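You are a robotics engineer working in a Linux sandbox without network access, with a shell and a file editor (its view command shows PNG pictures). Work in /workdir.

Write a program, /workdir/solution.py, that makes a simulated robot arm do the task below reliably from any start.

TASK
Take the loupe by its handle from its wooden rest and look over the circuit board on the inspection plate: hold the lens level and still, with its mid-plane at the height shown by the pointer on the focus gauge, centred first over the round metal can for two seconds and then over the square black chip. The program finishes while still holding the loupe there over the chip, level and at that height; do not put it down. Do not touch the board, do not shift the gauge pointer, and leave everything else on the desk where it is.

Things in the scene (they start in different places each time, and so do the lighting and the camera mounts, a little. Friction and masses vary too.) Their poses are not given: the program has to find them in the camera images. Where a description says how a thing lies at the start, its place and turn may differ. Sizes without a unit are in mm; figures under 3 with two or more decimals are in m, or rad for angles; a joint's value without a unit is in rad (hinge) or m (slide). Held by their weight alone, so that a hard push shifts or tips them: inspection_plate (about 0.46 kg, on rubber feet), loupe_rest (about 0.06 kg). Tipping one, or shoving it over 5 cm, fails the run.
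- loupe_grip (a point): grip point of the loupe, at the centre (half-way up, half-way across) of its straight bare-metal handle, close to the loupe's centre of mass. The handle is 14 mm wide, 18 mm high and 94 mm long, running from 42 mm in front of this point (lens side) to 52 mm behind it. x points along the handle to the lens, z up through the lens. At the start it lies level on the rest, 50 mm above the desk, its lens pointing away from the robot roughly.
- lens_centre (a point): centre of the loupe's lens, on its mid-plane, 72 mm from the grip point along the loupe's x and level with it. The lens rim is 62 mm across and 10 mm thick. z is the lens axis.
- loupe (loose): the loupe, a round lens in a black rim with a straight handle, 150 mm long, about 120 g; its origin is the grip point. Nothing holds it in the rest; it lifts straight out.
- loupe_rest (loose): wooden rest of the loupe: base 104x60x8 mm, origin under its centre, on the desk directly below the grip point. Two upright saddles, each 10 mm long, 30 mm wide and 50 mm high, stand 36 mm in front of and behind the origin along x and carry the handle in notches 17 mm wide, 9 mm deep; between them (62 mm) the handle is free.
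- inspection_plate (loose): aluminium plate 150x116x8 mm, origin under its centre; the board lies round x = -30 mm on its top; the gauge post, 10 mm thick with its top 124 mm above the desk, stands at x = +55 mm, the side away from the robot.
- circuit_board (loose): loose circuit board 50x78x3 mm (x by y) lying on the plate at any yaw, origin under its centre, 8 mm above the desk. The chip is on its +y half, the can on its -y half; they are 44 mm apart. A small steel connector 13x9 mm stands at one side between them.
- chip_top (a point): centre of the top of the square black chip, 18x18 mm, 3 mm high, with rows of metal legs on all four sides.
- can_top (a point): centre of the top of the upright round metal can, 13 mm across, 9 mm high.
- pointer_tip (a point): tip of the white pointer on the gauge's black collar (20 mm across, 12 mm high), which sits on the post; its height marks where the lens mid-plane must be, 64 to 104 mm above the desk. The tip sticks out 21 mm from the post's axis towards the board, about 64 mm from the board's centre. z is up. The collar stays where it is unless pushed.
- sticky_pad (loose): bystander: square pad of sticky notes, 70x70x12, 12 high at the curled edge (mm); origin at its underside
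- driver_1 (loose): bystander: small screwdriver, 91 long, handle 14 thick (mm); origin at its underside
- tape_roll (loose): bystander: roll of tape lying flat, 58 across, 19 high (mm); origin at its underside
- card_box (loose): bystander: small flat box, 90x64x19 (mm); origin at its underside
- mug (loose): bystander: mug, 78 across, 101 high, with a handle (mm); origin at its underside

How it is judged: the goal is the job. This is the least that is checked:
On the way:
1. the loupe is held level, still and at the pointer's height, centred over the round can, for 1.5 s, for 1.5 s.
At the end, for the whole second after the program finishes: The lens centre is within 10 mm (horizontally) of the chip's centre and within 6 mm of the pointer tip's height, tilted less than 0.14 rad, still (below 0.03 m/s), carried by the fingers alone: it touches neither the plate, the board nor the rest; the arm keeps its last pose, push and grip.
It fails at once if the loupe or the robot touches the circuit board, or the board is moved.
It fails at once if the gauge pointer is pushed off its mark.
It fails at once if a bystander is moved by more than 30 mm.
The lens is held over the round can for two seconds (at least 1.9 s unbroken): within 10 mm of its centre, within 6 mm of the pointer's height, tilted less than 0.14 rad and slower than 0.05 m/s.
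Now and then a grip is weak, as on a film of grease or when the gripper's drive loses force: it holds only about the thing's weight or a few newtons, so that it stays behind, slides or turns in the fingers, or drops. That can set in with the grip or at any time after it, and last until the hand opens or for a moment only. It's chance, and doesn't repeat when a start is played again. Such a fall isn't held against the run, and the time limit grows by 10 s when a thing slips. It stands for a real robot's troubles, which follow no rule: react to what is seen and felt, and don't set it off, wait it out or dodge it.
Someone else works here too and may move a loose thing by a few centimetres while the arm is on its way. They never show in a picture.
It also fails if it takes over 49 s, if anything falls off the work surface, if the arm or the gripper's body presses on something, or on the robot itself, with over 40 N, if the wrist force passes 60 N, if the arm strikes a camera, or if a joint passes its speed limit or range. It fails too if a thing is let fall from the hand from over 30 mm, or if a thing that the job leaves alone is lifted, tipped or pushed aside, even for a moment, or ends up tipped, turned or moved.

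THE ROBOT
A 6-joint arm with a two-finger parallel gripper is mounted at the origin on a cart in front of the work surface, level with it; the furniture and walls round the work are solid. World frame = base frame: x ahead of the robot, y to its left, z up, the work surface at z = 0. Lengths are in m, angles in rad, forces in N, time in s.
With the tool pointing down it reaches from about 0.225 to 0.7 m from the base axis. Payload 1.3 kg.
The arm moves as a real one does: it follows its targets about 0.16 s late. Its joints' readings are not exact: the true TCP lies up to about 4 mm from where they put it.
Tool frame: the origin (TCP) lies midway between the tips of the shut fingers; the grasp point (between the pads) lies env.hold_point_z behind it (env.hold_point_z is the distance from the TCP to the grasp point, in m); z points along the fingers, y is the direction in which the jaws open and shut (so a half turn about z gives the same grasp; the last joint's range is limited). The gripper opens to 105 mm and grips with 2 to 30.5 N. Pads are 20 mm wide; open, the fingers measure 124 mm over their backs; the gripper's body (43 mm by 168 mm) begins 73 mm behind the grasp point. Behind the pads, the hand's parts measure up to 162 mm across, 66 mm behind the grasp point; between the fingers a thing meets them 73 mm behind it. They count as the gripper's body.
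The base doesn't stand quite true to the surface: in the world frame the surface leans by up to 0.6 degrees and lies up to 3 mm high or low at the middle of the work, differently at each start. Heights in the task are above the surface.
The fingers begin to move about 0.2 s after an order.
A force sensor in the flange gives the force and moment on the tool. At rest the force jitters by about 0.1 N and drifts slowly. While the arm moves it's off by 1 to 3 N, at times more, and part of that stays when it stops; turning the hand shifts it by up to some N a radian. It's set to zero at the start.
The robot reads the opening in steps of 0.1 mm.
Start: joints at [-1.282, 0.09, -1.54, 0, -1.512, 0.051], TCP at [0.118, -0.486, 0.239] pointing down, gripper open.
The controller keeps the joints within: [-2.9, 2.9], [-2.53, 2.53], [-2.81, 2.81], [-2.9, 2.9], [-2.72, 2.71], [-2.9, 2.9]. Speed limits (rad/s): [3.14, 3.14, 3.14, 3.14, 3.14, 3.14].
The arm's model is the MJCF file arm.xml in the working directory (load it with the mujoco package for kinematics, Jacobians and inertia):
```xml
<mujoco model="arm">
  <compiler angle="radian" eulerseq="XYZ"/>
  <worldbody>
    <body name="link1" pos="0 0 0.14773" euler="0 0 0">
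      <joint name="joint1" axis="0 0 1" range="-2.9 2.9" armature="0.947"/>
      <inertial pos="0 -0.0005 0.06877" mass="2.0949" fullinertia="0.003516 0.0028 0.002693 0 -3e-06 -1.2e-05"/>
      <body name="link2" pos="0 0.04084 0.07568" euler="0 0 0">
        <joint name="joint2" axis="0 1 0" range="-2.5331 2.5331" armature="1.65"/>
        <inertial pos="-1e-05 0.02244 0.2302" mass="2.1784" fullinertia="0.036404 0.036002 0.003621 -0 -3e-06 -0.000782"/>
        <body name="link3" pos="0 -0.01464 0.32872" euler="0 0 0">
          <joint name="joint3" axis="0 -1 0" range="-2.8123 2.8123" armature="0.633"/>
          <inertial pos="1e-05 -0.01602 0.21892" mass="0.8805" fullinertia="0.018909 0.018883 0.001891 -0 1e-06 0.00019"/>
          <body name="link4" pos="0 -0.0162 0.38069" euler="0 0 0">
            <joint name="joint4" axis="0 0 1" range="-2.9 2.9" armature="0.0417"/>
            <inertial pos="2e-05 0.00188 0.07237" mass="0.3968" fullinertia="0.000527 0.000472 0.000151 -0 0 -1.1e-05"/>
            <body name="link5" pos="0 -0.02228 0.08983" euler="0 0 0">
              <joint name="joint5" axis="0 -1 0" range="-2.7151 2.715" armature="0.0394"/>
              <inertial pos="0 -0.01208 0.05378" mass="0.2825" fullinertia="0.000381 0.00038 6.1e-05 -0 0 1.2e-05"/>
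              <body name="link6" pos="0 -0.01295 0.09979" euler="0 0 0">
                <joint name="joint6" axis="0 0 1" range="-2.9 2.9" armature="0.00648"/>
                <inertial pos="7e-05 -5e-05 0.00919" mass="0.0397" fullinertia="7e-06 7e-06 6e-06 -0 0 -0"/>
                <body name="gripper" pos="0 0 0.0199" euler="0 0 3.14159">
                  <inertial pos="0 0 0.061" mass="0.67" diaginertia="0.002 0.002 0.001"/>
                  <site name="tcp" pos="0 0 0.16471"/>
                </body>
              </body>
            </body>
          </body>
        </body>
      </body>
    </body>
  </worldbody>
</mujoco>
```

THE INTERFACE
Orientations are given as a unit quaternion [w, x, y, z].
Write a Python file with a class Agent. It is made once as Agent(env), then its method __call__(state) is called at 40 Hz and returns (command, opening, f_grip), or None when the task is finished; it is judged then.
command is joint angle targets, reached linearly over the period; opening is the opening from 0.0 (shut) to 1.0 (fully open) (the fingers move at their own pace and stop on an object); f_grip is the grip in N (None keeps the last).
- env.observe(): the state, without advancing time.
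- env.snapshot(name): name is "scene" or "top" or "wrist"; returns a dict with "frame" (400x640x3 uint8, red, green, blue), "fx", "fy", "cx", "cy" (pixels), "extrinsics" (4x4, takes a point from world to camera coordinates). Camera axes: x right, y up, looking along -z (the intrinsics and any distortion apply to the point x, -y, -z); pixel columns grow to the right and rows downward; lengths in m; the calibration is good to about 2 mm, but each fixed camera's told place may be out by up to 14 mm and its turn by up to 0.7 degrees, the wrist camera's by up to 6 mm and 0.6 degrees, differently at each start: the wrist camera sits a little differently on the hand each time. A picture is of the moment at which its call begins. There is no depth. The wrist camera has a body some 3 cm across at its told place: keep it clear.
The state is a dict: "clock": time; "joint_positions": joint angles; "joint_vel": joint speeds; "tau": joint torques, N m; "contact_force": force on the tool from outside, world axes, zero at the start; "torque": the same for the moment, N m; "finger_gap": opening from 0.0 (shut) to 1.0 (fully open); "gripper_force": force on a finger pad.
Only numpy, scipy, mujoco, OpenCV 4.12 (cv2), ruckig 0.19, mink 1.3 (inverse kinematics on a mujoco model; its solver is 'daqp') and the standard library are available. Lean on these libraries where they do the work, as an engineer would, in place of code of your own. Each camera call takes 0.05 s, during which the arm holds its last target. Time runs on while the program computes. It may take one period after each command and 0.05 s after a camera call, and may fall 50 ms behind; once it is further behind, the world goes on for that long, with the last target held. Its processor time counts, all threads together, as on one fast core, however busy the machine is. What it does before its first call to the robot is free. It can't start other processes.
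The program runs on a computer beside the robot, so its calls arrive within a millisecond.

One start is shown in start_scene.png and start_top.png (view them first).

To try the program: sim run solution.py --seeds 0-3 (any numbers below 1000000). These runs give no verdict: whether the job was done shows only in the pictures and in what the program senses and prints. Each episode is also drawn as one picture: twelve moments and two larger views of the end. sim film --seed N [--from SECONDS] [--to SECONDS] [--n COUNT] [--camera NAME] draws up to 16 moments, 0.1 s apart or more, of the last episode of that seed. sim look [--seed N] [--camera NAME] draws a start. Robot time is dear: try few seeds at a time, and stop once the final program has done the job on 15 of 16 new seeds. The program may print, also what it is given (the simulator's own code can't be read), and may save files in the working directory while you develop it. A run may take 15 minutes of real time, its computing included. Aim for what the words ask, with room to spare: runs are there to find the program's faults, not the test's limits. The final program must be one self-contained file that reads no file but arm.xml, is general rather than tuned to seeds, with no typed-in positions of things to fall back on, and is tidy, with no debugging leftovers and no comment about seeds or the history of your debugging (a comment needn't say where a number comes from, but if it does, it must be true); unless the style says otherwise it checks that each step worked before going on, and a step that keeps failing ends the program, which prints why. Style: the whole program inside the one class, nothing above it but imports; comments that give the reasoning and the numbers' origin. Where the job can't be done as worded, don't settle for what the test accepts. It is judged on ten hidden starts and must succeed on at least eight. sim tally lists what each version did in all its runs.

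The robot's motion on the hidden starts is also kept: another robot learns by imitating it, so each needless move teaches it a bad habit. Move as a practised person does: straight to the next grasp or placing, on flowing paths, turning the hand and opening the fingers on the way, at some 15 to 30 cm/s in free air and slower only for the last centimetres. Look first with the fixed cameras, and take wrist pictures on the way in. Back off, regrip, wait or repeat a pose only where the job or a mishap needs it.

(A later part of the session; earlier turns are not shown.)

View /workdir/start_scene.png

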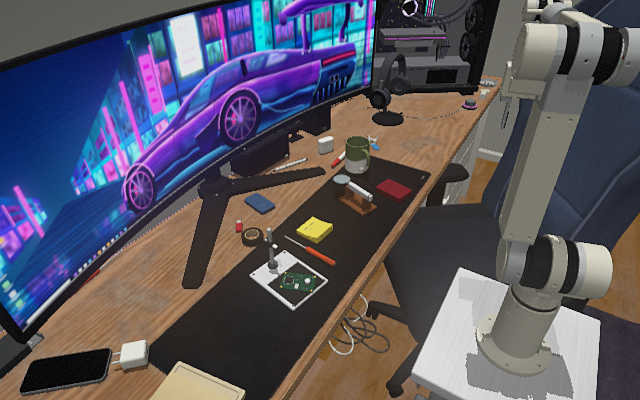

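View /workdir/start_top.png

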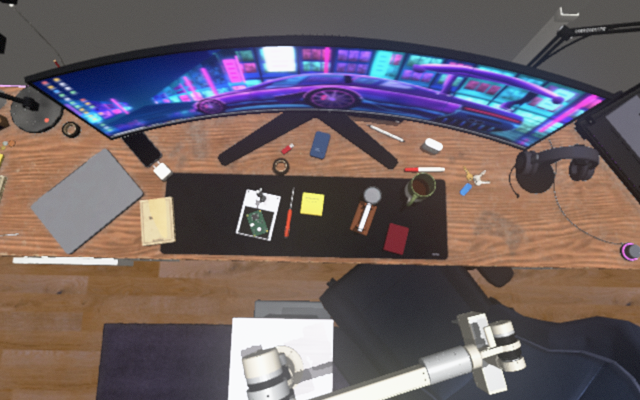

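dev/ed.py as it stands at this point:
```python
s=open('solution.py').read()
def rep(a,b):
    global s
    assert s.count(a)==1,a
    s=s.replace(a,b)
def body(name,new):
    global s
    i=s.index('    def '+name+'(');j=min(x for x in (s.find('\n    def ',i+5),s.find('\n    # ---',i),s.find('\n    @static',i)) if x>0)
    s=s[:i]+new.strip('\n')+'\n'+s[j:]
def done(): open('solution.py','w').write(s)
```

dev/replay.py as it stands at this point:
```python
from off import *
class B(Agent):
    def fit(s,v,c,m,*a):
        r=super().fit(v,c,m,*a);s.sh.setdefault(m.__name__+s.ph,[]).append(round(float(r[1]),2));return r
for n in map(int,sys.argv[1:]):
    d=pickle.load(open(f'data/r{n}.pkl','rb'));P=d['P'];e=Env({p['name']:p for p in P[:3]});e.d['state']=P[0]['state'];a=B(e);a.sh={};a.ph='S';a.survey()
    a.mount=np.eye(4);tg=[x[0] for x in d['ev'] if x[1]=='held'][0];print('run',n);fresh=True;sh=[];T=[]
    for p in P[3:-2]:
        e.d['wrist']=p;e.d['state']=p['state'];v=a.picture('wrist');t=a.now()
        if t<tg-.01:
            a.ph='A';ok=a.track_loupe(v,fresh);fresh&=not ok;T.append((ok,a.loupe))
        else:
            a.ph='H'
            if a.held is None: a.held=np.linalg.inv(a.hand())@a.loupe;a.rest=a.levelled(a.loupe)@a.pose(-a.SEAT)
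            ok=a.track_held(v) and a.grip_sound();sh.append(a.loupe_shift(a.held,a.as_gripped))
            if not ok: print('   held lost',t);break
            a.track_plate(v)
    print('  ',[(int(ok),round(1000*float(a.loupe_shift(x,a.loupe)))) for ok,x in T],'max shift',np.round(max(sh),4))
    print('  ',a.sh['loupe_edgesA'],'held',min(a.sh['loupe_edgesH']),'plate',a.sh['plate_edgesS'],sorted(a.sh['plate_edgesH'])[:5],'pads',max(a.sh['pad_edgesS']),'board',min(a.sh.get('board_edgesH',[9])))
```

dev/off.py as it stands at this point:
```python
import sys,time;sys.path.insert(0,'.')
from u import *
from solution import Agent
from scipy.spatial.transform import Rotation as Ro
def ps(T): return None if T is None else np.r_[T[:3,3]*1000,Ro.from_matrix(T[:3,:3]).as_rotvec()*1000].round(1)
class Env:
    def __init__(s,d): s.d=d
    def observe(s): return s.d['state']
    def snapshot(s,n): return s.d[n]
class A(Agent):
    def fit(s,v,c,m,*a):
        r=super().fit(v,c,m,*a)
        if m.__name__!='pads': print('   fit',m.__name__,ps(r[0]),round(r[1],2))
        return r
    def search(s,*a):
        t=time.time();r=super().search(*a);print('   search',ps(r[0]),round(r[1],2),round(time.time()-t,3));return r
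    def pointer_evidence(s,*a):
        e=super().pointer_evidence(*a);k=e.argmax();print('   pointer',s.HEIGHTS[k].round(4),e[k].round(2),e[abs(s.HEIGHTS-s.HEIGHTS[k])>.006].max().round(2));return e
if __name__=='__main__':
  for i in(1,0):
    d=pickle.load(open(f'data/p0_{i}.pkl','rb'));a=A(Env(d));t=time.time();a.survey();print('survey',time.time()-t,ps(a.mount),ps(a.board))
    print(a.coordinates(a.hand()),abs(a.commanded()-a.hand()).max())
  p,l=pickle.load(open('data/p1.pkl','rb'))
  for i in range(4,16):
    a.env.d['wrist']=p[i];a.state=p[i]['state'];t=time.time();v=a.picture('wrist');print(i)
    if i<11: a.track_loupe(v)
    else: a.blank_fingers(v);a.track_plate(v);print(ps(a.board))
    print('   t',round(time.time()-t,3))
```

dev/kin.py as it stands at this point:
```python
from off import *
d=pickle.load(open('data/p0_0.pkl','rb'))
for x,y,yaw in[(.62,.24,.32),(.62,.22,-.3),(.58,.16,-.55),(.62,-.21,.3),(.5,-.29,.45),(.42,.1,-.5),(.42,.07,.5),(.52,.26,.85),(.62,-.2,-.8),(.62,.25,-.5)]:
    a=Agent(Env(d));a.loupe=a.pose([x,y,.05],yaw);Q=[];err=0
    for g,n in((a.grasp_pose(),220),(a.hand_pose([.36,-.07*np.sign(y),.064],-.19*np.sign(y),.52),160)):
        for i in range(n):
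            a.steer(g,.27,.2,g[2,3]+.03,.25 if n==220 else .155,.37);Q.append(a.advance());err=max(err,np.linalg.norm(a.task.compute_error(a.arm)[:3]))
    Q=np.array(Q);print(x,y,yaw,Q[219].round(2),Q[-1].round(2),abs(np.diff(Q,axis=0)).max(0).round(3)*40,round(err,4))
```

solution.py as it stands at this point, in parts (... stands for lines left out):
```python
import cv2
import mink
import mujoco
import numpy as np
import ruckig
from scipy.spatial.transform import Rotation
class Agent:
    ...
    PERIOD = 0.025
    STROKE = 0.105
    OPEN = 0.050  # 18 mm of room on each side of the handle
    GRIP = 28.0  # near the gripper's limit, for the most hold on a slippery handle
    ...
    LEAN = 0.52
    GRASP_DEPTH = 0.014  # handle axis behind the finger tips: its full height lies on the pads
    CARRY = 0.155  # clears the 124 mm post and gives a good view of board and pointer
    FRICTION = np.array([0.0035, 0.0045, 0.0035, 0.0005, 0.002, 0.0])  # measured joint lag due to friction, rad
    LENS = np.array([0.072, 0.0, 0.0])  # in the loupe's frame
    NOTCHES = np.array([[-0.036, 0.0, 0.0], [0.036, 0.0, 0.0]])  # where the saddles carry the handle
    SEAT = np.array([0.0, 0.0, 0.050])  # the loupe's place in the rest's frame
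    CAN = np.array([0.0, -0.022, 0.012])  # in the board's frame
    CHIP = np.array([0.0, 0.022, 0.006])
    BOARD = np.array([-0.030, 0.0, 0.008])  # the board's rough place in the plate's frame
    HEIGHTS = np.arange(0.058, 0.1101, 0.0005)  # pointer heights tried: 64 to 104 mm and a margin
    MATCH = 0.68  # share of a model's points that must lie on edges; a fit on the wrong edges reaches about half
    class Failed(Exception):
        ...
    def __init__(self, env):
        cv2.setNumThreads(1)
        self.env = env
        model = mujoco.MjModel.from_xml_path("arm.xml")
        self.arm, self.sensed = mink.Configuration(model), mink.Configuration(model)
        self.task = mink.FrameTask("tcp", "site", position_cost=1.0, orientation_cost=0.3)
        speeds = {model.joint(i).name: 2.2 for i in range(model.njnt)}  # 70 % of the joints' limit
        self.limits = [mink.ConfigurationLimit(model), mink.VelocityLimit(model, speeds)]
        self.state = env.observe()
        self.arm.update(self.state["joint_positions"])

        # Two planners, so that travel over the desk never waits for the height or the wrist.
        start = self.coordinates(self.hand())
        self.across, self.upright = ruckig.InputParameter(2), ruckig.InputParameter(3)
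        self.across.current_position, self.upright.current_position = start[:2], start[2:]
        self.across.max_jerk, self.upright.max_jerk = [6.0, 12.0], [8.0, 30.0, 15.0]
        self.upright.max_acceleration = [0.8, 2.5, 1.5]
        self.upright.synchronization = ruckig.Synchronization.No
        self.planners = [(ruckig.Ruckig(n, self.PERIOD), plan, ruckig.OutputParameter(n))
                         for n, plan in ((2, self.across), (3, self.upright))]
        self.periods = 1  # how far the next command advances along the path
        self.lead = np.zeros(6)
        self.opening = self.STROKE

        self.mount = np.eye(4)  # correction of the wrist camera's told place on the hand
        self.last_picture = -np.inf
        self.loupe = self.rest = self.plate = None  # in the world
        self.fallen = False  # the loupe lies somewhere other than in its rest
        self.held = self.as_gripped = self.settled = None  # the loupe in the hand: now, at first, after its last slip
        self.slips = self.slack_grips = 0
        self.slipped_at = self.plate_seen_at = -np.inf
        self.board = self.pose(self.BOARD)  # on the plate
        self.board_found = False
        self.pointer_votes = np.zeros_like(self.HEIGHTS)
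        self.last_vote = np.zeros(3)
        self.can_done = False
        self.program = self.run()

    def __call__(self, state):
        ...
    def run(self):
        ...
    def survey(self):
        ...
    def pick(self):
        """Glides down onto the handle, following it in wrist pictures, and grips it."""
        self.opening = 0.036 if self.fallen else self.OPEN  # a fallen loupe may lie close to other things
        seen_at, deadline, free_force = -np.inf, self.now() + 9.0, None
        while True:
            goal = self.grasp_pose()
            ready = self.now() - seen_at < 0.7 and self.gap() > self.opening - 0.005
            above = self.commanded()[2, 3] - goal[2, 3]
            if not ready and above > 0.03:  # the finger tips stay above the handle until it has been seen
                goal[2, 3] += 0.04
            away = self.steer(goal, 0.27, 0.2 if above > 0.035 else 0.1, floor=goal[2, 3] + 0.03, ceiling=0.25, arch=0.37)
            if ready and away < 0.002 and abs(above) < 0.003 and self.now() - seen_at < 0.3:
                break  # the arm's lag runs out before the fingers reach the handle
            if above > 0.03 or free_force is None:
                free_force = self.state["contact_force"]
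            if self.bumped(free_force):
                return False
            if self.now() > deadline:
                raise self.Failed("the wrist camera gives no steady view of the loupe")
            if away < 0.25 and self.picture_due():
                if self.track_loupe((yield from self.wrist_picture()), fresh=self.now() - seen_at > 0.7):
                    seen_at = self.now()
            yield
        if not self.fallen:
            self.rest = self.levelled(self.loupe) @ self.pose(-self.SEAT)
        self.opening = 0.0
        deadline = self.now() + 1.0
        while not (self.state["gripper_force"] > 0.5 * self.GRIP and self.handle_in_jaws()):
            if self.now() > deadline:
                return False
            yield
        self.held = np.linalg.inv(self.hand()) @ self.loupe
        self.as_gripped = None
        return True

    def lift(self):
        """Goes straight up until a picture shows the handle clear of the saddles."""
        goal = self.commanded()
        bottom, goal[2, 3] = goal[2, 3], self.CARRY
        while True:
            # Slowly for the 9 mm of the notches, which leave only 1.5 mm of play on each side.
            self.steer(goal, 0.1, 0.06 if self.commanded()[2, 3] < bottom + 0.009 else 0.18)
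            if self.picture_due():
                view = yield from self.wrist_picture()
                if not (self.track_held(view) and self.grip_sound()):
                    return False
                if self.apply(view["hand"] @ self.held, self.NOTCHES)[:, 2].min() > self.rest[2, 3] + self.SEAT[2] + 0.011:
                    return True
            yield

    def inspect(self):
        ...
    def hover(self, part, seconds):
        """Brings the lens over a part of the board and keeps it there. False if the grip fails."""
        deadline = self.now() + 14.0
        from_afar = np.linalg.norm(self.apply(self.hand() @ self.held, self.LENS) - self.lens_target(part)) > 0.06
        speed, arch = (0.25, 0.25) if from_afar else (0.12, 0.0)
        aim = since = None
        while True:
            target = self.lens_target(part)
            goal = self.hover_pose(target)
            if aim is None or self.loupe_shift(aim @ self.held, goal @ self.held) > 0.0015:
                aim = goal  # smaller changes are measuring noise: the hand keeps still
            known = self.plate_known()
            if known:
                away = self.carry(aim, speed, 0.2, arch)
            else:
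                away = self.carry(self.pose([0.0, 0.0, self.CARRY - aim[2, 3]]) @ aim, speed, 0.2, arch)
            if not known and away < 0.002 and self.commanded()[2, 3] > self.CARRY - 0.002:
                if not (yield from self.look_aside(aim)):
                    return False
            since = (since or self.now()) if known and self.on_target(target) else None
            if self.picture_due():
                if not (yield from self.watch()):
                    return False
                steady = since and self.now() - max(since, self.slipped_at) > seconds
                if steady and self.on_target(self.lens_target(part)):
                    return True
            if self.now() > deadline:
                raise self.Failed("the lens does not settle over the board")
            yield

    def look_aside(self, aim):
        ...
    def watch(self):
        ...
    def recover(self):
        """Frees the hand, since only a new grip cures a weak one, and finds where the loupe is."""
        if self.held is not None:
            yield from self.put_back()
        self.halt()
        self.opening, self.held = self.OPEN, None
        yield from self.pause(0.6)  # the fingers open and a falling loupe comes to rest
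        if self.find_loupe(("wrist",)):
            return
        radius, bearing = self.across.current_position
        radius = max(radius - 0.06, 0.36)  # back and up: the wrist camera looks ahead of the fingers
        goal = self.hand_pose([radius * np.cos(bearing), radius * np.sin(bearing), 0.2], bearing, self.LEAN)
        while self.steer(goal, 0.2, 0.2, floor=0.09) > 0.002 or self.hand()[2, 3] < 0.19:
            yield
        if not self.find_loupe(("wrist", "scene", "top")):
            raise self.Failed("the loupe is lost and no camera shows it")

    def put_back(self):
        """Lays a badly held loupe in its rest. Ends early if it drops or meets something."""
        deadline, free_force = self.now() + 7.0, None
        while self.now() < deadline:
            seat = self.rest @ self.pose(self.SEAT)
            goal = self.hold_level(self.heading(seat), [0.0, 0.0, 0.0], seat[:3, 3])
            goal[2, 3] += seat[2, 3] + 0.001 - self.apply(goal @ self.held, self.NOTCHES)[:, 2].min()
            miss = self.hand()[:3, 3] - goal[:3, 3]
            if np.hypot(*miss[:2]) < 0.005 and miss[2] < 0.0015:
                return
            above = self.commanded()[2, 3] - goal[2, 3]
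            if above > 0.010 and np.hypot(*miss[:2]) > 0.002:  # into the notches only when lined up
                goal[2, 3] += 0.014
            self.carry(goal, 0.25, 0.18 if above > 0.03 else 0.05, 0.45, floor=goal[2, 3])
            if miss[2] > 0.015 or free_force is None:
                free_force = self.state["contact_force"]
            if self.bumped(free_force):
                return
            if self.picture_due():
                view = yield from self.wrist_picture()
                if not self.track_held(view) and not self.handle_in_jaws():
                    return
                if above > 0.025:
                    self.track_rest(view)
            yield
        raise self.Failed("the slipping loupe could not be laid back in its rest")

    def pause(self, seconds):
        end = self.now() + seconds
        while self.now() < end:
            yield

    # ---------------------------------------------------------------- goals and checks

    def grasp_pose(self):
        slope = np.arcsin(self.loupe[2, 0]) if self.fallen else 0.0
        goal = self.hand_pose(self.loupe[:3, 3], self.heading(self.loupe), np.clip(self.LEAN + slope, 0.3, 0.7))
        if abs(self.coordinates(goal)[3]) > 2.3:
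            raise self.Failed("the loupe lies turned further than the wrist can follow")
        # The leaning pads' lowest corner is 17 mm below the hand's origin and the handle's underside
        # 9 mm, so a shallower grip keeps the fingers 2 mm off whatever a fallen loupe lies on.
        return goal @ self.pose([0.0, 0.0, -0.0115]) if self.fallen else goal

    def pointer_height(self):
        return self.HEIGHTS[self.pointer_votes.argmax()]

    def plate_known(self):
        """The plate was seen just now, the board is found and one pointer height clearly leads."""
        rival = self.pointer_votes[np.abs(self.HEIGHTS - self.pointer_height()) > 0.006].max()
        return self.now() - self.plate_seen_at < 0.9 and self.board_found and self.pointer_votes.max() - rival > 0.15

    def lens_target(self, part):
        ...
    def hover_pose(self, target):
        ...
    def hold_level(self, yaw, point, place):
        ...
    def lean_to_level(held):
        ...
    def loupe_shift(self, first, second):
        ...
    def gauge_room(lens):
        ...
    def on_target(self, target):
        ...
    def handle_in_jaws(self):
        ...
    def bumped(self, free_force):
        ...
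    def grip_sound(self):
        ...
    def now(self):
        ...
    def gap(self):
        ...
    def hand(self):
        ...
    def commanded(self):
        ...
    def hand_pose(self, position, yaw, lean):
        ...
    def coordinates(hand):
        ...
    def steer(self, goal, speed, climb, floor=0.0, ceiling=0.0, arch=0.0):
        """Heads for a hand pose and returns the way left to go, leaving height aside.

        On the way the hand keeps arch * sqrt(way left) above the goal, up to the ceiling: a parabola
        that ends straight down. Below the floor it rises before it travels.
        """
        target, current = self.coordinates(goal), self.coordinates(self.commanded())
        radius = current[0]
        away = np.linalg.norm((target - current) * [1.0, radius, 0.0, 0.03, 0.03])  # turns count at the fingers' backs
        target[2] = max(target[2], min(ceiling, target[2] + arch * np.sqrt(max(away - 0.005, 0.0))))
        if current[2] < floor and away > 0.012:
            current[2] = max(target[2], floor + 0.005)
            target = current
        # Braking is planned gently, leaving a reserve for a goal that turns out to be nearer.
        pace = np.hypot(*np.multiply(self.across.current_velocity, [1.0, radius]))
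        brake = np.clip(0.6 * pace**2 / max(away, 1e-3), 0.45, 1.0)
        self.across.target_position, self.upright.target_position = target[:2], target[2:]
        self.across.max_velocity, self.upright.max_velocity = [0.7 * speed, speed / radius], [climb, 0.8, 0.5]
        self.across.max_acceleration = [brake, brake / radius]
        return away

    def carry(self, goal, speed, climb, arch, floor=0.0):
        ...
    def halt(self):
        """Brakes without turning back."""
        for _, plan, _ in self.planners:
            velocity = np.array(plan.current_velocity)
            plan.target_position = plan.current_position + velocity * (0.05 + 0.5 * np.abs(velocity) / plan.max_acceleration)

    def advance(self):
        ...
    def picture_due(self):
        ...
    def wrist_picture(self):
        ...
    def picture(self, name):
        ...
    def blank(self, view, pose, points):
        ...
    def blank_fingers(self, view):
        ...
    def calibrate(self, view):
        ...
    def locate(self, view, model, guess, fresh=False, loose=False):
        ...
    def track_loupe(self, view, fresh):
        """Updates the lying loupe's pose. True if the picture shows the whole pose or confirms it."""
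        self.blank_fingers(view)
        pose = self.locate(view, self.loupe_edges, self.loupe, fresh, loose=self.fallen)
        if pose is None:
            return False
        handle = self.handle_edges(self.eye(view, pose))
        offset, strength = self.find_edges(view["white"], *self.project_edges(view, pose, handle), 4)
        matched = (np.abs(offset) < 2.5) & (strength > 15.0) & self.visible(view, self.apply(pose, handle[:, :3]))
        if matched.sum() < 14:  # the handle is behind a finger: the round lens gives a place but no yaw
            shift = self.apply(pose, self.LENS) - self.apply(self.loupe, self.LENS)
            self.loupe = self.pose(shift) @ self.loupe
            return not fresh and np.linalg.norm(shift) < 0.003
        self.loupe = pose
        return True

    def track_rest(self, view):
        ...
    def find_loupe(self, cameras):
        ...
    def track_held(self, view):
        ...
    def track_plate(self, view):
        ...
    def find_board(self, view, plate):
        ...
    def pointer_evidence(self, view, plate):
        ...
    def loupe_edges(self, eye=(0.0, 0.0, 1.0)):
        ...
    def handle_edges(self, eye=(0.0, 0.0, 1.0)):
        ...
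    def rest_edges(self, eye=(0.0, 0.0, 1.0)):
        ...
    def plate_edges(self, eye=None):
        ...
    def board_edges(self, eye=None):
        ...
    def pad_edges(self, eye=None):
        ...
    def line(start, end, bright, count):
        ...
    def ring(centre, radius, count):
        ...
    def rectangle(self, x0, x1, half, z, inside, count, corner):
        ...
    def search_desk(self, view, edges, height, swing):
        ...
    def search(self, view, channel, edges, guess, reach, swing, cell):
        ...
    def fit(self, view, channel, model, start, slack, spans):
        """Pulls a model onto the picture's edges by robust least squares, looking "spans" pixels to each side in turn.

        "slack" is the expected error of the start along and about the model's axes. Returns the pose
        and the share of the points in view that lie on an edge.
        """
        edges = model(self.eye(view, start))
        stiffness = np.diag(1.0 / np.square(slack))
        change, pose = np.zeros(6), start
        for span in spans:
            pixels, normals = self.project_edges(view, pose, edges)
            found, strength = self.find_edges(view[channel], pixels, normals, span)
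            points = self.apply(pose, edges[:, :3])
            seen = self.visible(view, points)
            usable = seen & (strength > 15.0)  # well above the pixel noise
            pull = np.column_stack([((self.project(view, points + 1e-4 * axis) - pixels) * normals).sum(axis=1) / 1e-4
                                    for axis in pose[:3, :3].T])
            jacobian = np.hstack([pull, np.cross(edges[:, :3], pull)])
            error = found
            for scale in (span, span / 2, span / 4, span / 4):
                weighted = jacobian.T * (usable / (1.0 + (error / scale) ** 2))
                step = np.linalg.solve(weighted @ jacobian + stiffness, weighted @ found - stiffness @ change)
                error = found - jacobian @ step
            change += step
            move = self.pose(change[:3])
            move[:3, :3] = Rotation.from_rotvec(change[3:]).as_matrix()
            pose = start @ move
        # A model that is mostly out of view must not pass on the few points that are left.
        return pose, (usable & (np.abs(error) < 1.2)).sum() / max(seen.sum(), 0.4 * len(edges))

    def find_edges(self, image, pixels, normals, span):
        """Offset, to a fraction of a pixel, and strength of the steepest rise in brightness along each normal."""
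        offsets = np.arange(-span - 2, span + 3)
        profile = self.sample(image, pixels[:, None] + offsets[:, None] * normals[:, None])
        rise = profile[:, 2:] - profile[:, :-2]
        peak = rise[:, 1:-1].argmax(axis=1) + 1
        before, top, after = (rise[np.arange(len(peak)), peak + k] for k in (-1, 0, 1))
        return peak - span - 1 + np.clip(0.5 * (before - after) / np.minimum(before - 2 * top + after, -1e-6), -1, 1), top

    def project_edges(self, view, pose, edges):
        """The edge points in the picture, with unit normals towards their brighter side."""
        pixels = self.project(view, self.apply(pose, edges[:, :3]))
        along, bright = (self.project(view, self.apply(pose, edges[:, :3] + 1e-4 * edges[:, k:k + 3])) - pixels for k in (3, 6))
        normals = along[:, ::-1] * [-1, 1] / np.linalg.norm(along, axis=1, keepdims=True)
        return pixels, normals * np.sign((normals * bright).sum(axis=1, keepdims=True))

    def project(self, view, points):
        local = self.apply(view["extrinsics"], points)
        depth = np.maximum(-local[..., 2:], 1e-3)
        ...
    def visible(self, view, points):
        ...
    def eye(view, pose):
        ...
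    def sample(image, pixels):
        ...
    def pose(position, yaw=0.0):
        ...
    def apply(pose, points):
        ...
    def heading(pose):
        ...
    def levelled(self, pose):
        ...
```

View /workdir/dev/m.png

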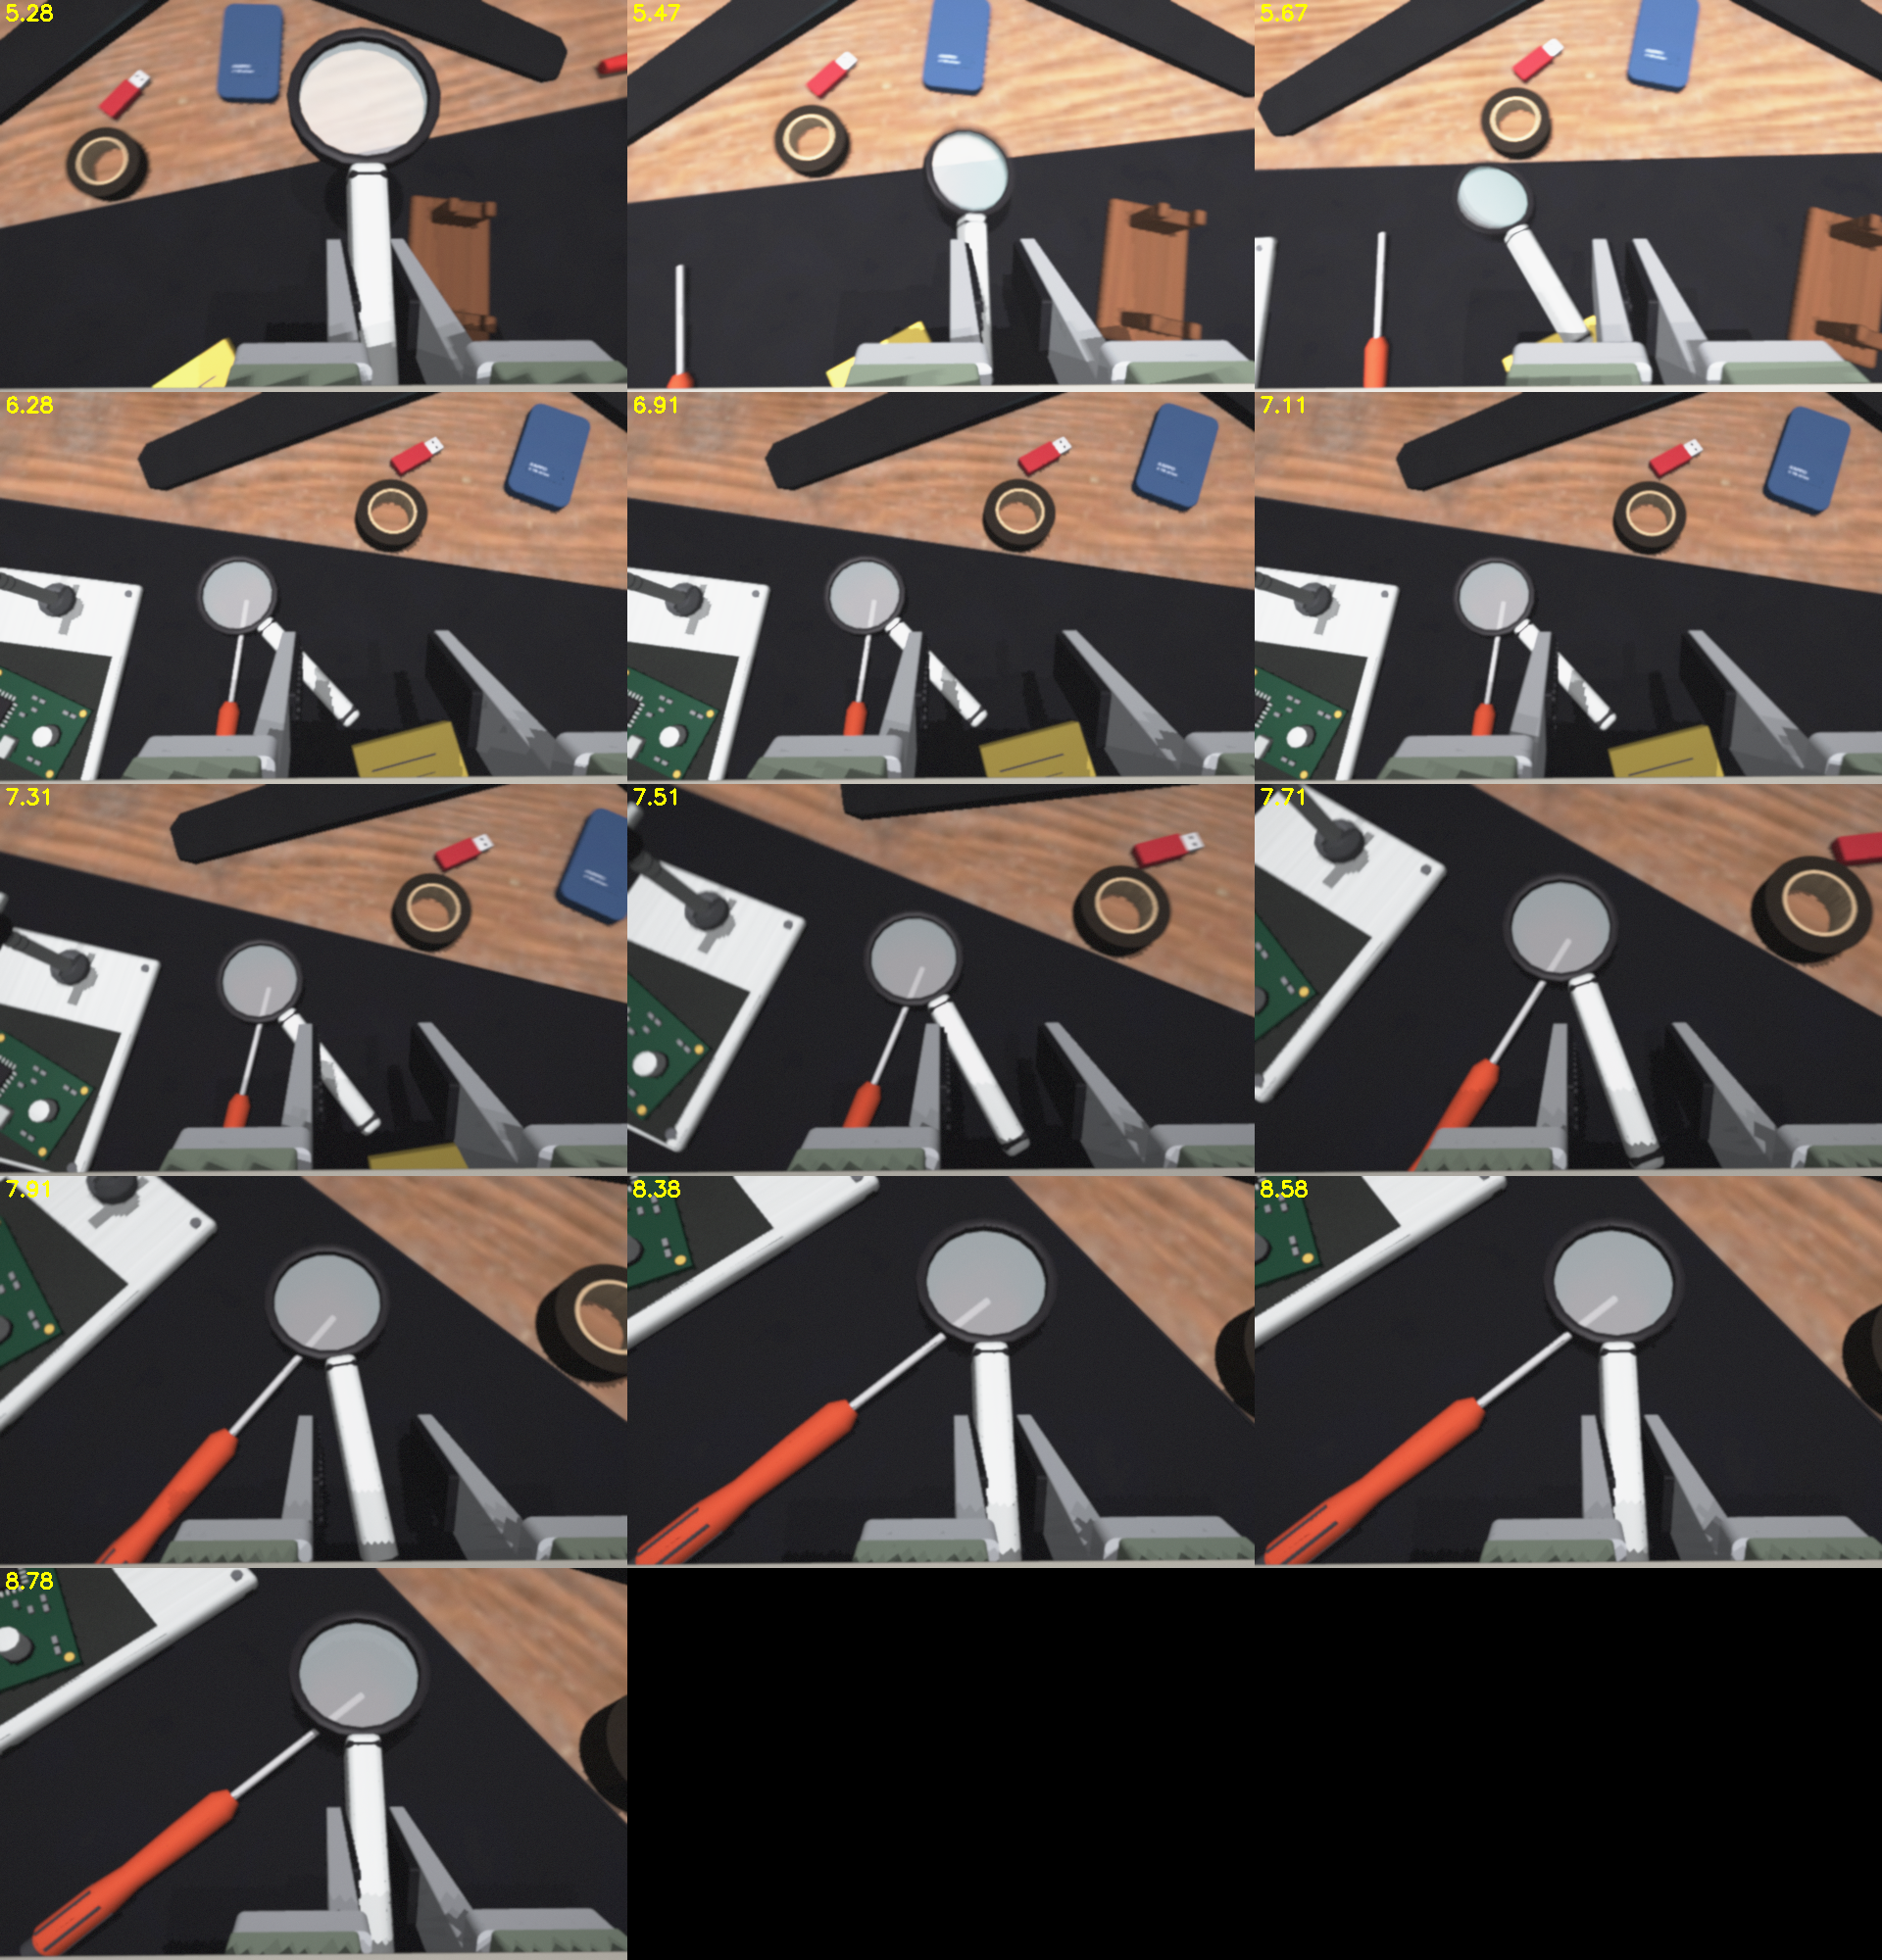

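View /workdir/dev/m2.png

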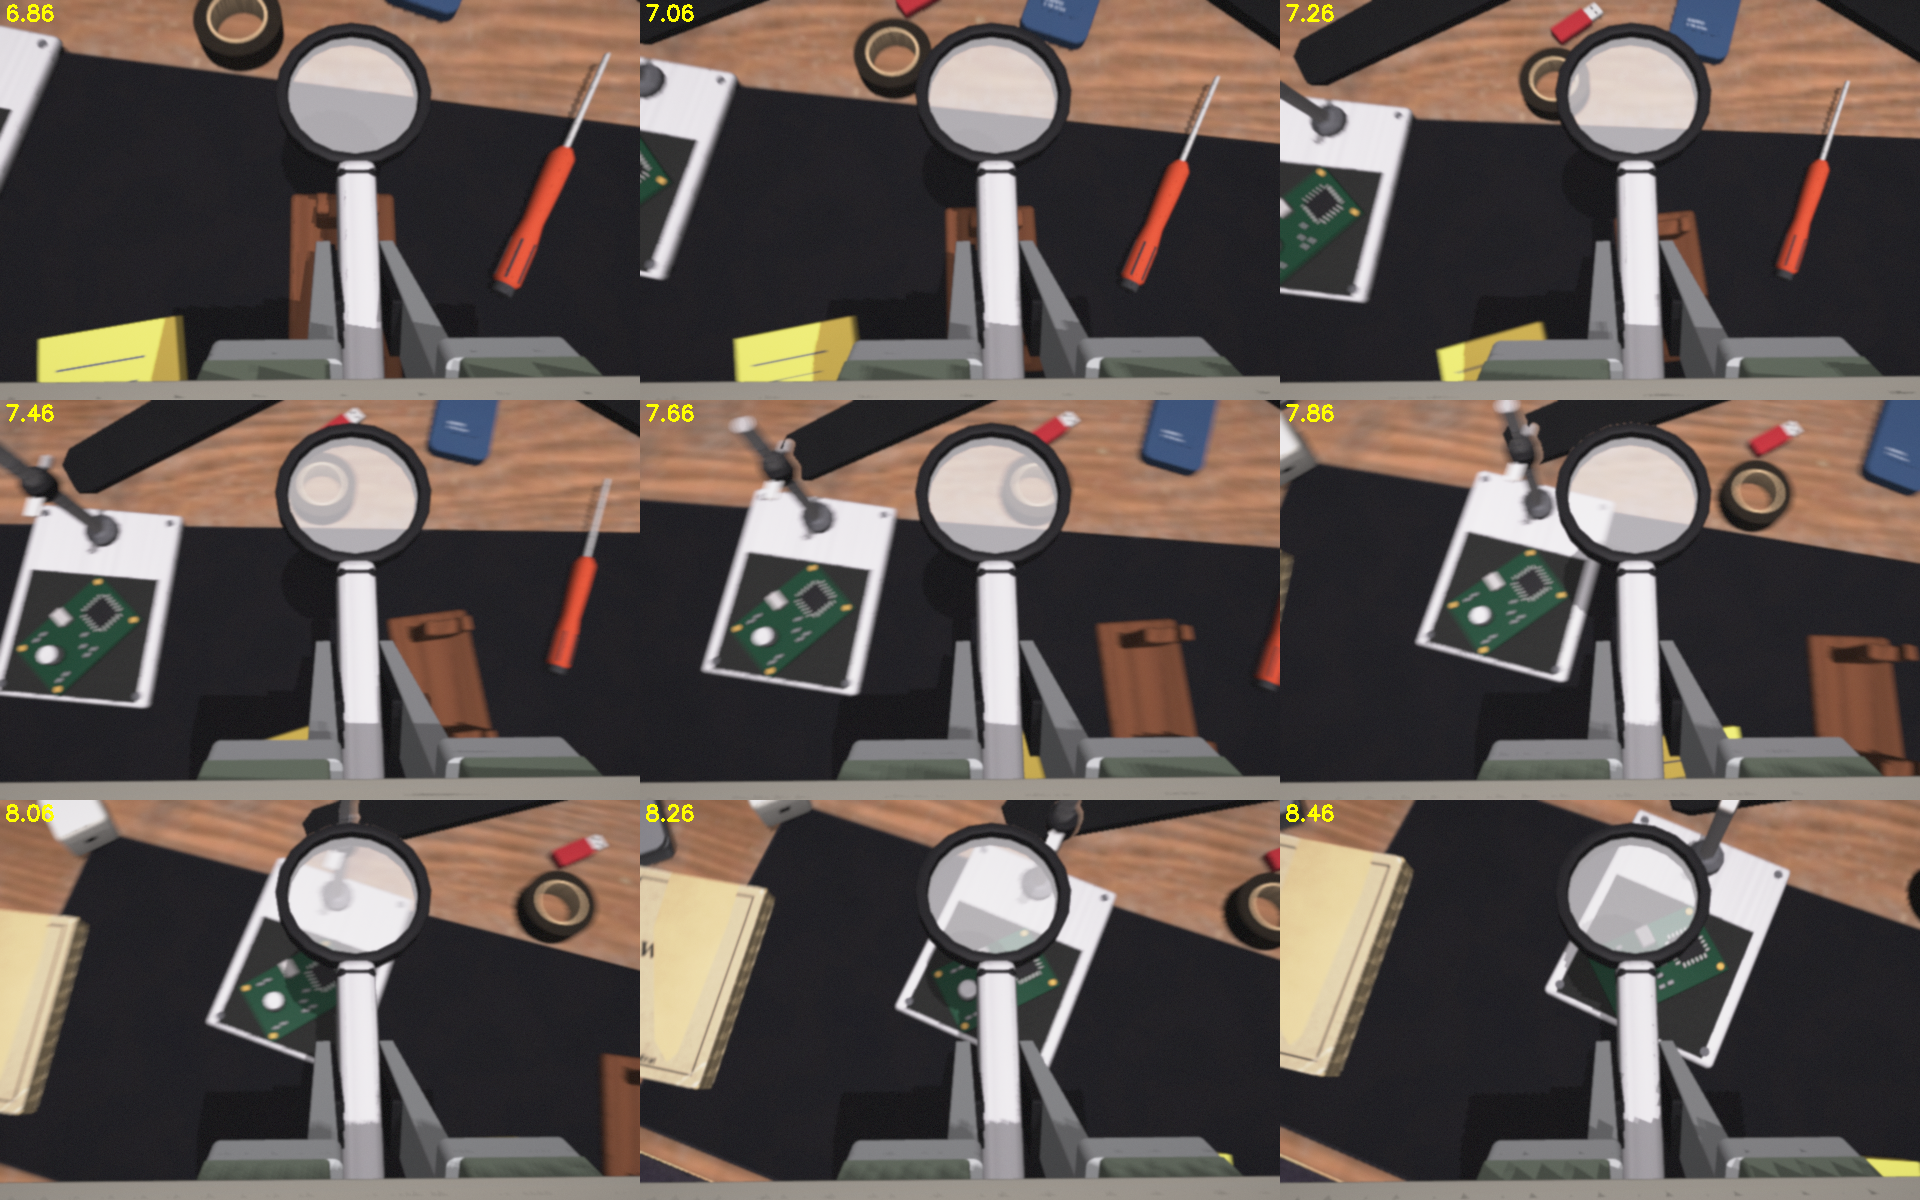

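```bash
cd /workdir; cat > dev/e4.py <<'E'
from ed import *
body('find_edges','''
    def find_edges(self, image, pixels, normals, span):
        """Offset and strength of the steepest rise in brightness along each normal.

        The offset is the centroid of the peak's upper half, which also holds when dim light blurs a moving picture.
        """
        offsets = np.arange(-span - 5, span + 6)
        profile = self.sample(image, pixels[:, None] + offsets[:, None] * normals[:, None])
        rise = profile[:, 2:] - profile[:, :-2]
        around = rise[:, 4:-4].argmax(axis=1)[:, None] + np.arange(9)
        peak = np.take_along_axis(rise, around, axis=1)
        weight = np.maximum(peak - 0.5 * peak[:, 4:5], 1e-9)
        return (weight * offsets[around + 1]).sum(axis=1) / weight.sum(axis=1), peak[:, 4]
''')
body('grasp_pose','''
    def grasp_pose(self):
        if not self.fallen:
            return self.hand_pose(self.loupe[:3, 3], self.heading(self.loupe), self.LEAN)
        lean = np.clip(self.LEAN + np.arcsin(self.loupe[2, 0]), 0.3, 0.7)
        goal = self.hand_pose(self.loupe[:3, 3], self.heading(self.loupe), lean)
        if abs(self.coordinates(goal)[3]) > 2.3:
            raise self.Failed("the loupe lies turned further than the wrist can follow")
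        # The leaning pads' lowest corner is 17 mm below the hand's origin and the handle's underside
        # 9 mm, so a grip 14 mm shallower keeps the fingers 4 mm off what the loupe lies on.
        goal[2, 3] = max(goal[2, 3], self.rest[2, 3] + 0.009)
        return goal @ self.pose([0.0, 0.0, -0.014])
''')
rep('''            if self.now() > deadline:
                return False
            yield
        self.held''','''            if self.now() > deadline:
                return False
            if self.state["contact_force"][2] - free_force[2] > 6.0:  # the tips have met the desk: ease up
                goal[2, 3] += 0.0003
                self.steer(goal, 0.1, 0.1)
            yield
        self.held''')
body('carry','''
    def carry(self, goal, speed, climb, arch, floor=0.0, margin=None):
        """Steers with the loupe in hand, keeping above the gauge while that is within a margin of the lens's way.

        The usual margin is 13 mm, or less where the way begins or ends closer than that.
        """
        start, end = (self.apply(hand @ self.held, self.LENS) for hand in (self.commanded(), goal))
        room = self.gauge_room(self.apply(np.linalg.inv(self.plate), np.linspace(start, end, 40)))
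        if room.min() < (margin or min(0.015, room[0], room[-1]) - 0.002):
            over_post = goal[2, 3] - end[2] + self.plate[2, 3] + 0.136  # post, half the rim and 7 mm
            return self.steer(goal, speed, climb, over_post, max(self.CARRY, over_post), arch=10.0)
        return self.steer(goal, speed, climb, floor, self.CARRY, arch)
''')
rep('''        pace = np.hypot(*np.multiply(self.across.current_velocity, [1.0, radius]))
        brake = np.clip(0.6 * pace**2 / max(away, 1e-3), 0.45, 1.0)
        self.across.target_position, self.upright.target_position = target[:2], target[2:]
        self.across.max_velocity, self.upright.max_velocity = [0.7 * speed, speed / radius], [climb, 0.8, 0.5]
        self.across.max_acceleration = [brake, brake / radius]
''','''        pace = np.hypot(*np.multiply(self.across.current_velocity, [1.0, radius]))
        brake = np.clip(0.6 * pace**2 / max(away, 1e-3), 0.45, 1.0)
        self.across.target_position, self.upright.target_position = target[:2], target[2:]
        self.across.max_velocity, self.upright.max_velocity = [0.7 * speed, speed / radius], [climb, 0.8, 0.5]
        self.across.max_acceleration = [brake, brake / radius]
''')
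rep("        self.upright.synchronization = ruckig.Synchronization.No\n","        self.across.synchronization, self.upright.synchronization = ruckig.Synchronization.Phase, ruckig.Synchronization.No\n")
rep("0.45, floor=goal[2, 3])\n","0.45, floor=goal[2, 3], margin=0.025)\n")
rep("            self.carry(goal, 0.25, 0.18 if","            # A wide margin to the gauge, as the hand also turns to the rest's yaw on the way.\n            self.carry(goal, 0.25, 0.18 if")
rep('''            if self.bumped(free_force):
                return
            if self.picture_due():
                view = yield from self.wrist_picture()
                if not self.track_held(view) and not self.handle_in_jaws():
                    return
''','''            if self.bumped(free_force) or not self.handle_in_jaws():
                return
            if self.picture_due():
                view = yield from self.wrist_picture()
                self.track_held(view)
''')
rep("        if self.held is not None:\n            yield from self.put_back()","        if self.held is not None and self.handle_in_jaws():\n            yield from self.put_back()")
rep("            if self.picture_due():\n                if not (yield from self.watch()):","            if self.picture_due() or not self.handle_in_jaws():\n                if not (yield from self.watch()):")
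rep('''        """Brakes without turning back."""
''','''        """Brakes without turning back."""
        self.across.max_acceleration = [1.0, 2.0]
''')
done()
E
python dev/e4.py; python dev/replay.py 5 7 8 10 12 14 15 2>&1; python - <<'E'
import sys;sys.path.insert(0,'dev')
from off import *
d=pickle.load(open('data/r16.pkl','rb'));P=d['P'];e=Env({p['name']:p for p in P[:3]});e.d['state']=P[0]['state'];a=A(e);a.survey();a.mount=np.eye(4)
a.held=d['held']
for p in P[3:-2]:
    e.d['wrist']=p;e.d['state']=p['state'];v=a.picture('wrist');t=a.now()
    if t<4: print(t,a.track_loupe(v,t<2.5))
    if 7<t<8.7: print(t);a.track_held(v);a.track_plate(v)
print(ps(a.board))
E
python dev/kin.py | head -3
```

```text
run 5
   [(0, 14), (0, 14), (0, 14), (0, 5), (0, 5), (0, 4), (1, 0), (1, 0)] max shift 0.0023
   [1.0, 0.99, 0.98, 0.98, 0.88] held 0.88 plate [0.98, 0.98] [0.39, 0.92, 0.93, 0.95, 0.95] pads 1.0 board 0.96
run 7
   [(0, 18), (1, 4), (1, 4), (1, 4), (1, 3), (1, 2), (1, 1), (1, 0), (1, 0)] max shift 0.0019
   [0.99, 0.99, 0.98, 0.91, 1.0, 1.0, 0.98, 0.89] held 0.86 plate [0.9, 0.98] [0.54, 0.95, 0.95, 0.95, 0.95] pads 1.0 board 0.98
run 8
   [(0, 9), (0, 5), (0, 5), (0, 4), (0, 4), (1, 2), (1, 1), (1, 0)] max shift 0.0017
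   [0.99, 0.98, 0.92, 0.99, 1.0, 1.0, 0.99] held 0.95 plate [0.87, 0.98] [0.55, 0.93, 0.93, 0.93, 0.94] pads 1.0 board 0.6
run 10
   [(0, 6), (0, 6), (0, 5), (0, 5), (0, 4), (1, 2), (1, 0), (1, 0), (1, 0)] max shift 0.0011
   [1.0, 0.98, 0.99, 0.99, 1.0, 1.0, 1.0] held 0.9 plate [0.88, 0.97] [0.95, 0.95, 0.95, 0.95, 0.95] pads 1.0 board 0.93
run 12
   [(0, 15), (1, 4), (1, 4), (1, 4), (1, 4), (1, 3), (1, 1), (1, 0)] max shift 0.0012
   [0.98, 1.0, 1.0, 1.0, 1.0, 1.0, 1.0] held 0.96 plate [0.93, 0.98] [0.02, 0.76, 0.85, 0.9, 0.93] pads 1.0 board 0.96
run 14
   [(0, 24), (0, 3), (1, 6), (1, 4), (1, 4), (1, 1), (1, 1), (1, 1), (1, 0), (1, 0)] max shift 0.0014
   [0.83, 0.82, 0.79, 1.0, 1.0, 0.9, 0.9, 0.89, 0.9] held 0.84 plate [0.91, 0.98] [0.25, 0.95, 0.95, 0.95, 0.95] pads 1.0 board 1.0
run 15
   [(0, 12), (0, 6), (1, 12), (1, 12), (1, 12), (1, 7), (1, 3), (1, 1), (1, 0)] max shift 0.0014
   [0.81, 0.88, 0.94, 0.99, 0.98, 1.0, 1.0, 1.0] held 0.87 plate [0.97, 0.99] [0.11, 0.84, 0.84, 0.85, 0.93] pads 1.0 board 9
   fit pad_edges [  119.9  -487.5   250.1 -2473.8  1931.9    -1. ] 1.0
   fit pad_edges [  119.9  -487.5   250.1 -2473.8  1931.8    -1. ] 1.0
   fit pad_edges [  119.9  -487.5   250.1 -2474.2  1931.7    -0.6] 1.0
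   fit pad_edges [  119.9  -487.5   250.1 -2473.7  1931.9    -1. ] 1.0
   fit pad_edges [  119.9  -487.5   250.1 -2473.8  1931.8    -1. ] 1.0
   fit pad_edges [  119.6  -487.5   249.7 -2470.5  1935.5     0.4] 0.52
   fit pad_edges [  119.9  -487.5   250.1 -2473.7  1931.8    -1.1] 1.0
   fit pad_edges [  119.9  -487.5   250.1 -2473.7  1931.8    -1.2] 1.0
   fit pad_edges [  119.9  -487.5   250.1 -2473.7  1931.9    -1. ] 1.0
   search [486.  -78.   50.    0.    0.  162.5] 0.75 0.282
   search [546.  186.    0.    0.    0.  -83.3] 0.71 0.198
   fit plate_edges [543.7 185.5   0.1   0.2  -0.9 -74.1] 0.91
   fit board_edges [507.4 186.    8.1   0.1  -0.9 145.2] 0.42
   search [517.8 187.7   8.1   0.    0.  835.3] 0.6 0.034
   fit board_edges [517.5 187.5   8.1   0.   -0.  797.3] 0.83
   search [561.7 185.5   0.1   0.    0.  -74.1] 0.69 0.028
   fit plate_edges [556.1 190.7  10.5  -6.9  -9.4 -77.5] 0.97
   pointer 0.0825 0.51 0.12
2.2083 False
   search [500.  -60.   50.    0.    0.   72.5] 0.69 0.028
   fit loupe_edges [493.9 -65.   60.7  15.5  -2.4  76.2] 0.67
2.4083 False
   fit loupe_edges [495.1 -71.2  55.8   1.8  -4.1 189. ] 0.36
   search [498.  -60.   50.    0.    0.   72.5] 0.72 0.028
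   fit loupe_edges [494.2 -65.4  60.2  14.8  -3.5 100.6] 0.72
2.6083 True
   fit loupe_edges [493.6 -66.2  61.3  12.1   2.8 116.3] 0.85
2.8083 True
   fit loupe_edges [493.4 -66.4  60.5   6.7   7.3 129.4] 1.0
3.0083 True
   fit loupe_edges [494.2 -66.6  57.2   0.    7.6 137.5] 1.0
3.2083 True
   fit loupe_edges [494.9 -67.4  53.   -3.1  -1.6 138.2] 1.0
3.4083 True
   fit loupe_edges [495.1 -68.3  51.7  -5.1  -9.7 139.5] 0.94
3.6083 True
7.0583
   fit loupe_edges [494.3 -59.4 124.1   1.  -13.7 110.5] 0.95
   fit plate_edges [547.7 199.2   0.8  -0.2  -0.  -55.3] 0.21
   search [557.7 201.5   0.1   0.    0.  -74.1] 0.29 0.027
   fit plate_edges [556.6 197.6   6.   -1.1  -0.8 -92.9] 0.72
   pointer 0.058 0.0 0.0
7.2583
   fit loupe_edges [493.  -33.7 153.5   0.1  -9.   34.7] 0.95
   fit plate_edges [556.5 198.7   5.1  -0.1  -0.6 -88.6] 0.8
   fit board_edges [  529.3   199.9    13.1     0.7    -0.4 -2335.1] 0.79
   search [  528.3   199.1    13.1    -0.     -0.  -2276. ] 0.43 0.032
   fit board_edges [  529.3   199.9    13.1     0.1     0.  -2334.5] 0.79
   pointer 0.0595 0.0 0.0
7.4583
   fit loupe_edges [491.9   9.1 159.    0.4  -4.1  12.4] 0.95
   fit plate_edges [554.8 199.    3.7  -0.1  -4.2 -81.5] 0.74
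   fit board_edges [  527.9   201.5    11.7     4.9    -1.8 -2335.2] 0.85
   pointer 0.083 0.21 0.07
7.6583
   fit loupe_edges [488.1  58.7 159.8   1.5  -6.   82.2] 0.95
   fit plate_edges [553.8 200.8   3.9   3.3  -3.8 -76.3] 0.73
   fit board_edges [  526.9   201.5    11.9     6.4     2.  -2332.3] 0.79
   search [  526.9   201.2    11.9    -0.     -0.  -2330. ] 0.66 0.033
   fit board_edges [  526.9   201.5    11.9     0.2     0.4 -2332.4] 0.81
   pointer 0.083 0.12 0.04
7.8583
   fit loupe_edges [478.2 107.8 160.1   0.5  -7.  181.8] 0.95
   fit plate_edges [553.3 200.9   3.1   1.8  -3.9 -75.4] 0.74
   fit board_edges [  526.2   201.7    11.2     5.7     0.1 -2330.5] 0.71
   search [  526.4   201.6    11.1    -0.     -0.  -2331.4] 0.66 0.033
   fit board_edges [  526.2   201.7    11.2     0.2     0.2 -2329.3] 0.71
   pointer 0.0835 0.12 0.05
8.0583
   fit loupe_edges [464.6 153.3 155.7   1.9 -10.5 289.6] 0.89
   fit plate_edges [552.8 198.2   5.4   2.3  -0.7 -67.2] 0.84
   fit board_edges [  525.2   200.9    13.5     2.1     2.3 -2337.3] 0.89
   pointer 0.1055 0.01 0.0
8.2583
   fit loupe_edges [451.5 185.6 137.9   3.5 -10.6 349. ] 0.95
   fit plate_edges [553.  197.6   1.6  -3.8  -5.  -82.8] 0.98
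   pointer 0.084 0.1 0.02
8.4583
   fit loupe_edges [446.2 192.6 107.5   2.3  -6.1 367.3] 0.95
   fit plate_edges [553.4 196.3   1.7   3.7  -7.4 -82.6] 0.95
   pointer 0.082 0.12 0.07
8.6583
   fit loupe_edges [444.  190.2  87.6  -0.1   1.4 363.7] 0.94
   fit plate_edges [553.4 196.2   2.9   2.4  -5.2 -82.9] 0.93
   pointer 0.0605 0.0 0.0
[  -27.7     0.9     8.1    -0.     -0.  -2270.1]
0.62 0.24 0.32 [ 0.43  0.4  -1.72 -0.11 -0.51  0.19] [-0.09 -0.66 -2.64 -0.09 -0.65  0.16] [0.56 0.84 0.6  0.28 0.6  0.52] 0.0
0.62 0.22 -0.3 [ 0.52  0.46 -1.67 -0.58 -0.73  1.2 ] [-0.09 -0.66 -2.64 -0.09 -0.65  0.16] [0.76 0.84 0.76 0.72 0.6  1.4 ] 0.0
0.58 0.16 -0.55 [ 0.49  0.36 -1.8  -0.64 -0.81  1.46] [-0.09 -0.66 -2.64 -0.09 -0.65  0.16] [0.8  0.84 0.8  0.72 0.56 1.44] 0.0
Traceback (most recent call last):
  File "/workdir/dev/kin.py", line 7, in <module>
    a.steer(g,.27,.2,g[2,3]+.03,.25 if n==220 else .155,.37);Q.append(a.advance());err=max(err,np.linalg.norm(a.task.compute_error(a.arm)[:3]))
                                                                      ~~~~~~~~~^^
  File "/workdir/solution.py", line 443, in advance
    planner.update(plan, step)
    ~~~~~~~~~~~~~~^^^^^^^^^^^^
ruckig.RuckigError: 
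[ruckig] error in step 2 in dof: 0 for t sync: 0.000000 input: 
inp.synchronization = Synchronization.Phase
inp.current_position = [0.366742416417845, -0.1920480172407301]
inp.current_velocity = [1.276806513228836e-17, -2.637495619079832e-20]
inp.current_acceleration = [-1.905702158577771e-15, -1.040834085586084e-17]
inp.target_position = [0.3667424164178449, -0.1920480172407301]
inp.target_velocity = [0, 0]
inp.target_acceleration = [0, 0]
inp.max_velocity = [0.189, 0.7362115422514359]
inp.max_acceleration = [0.45, 1.227019237085726]
inp.max_jerk = [6, 12]
inp.max_position = [inf, inf]
inp.min_position = [-inf, -inf]
```

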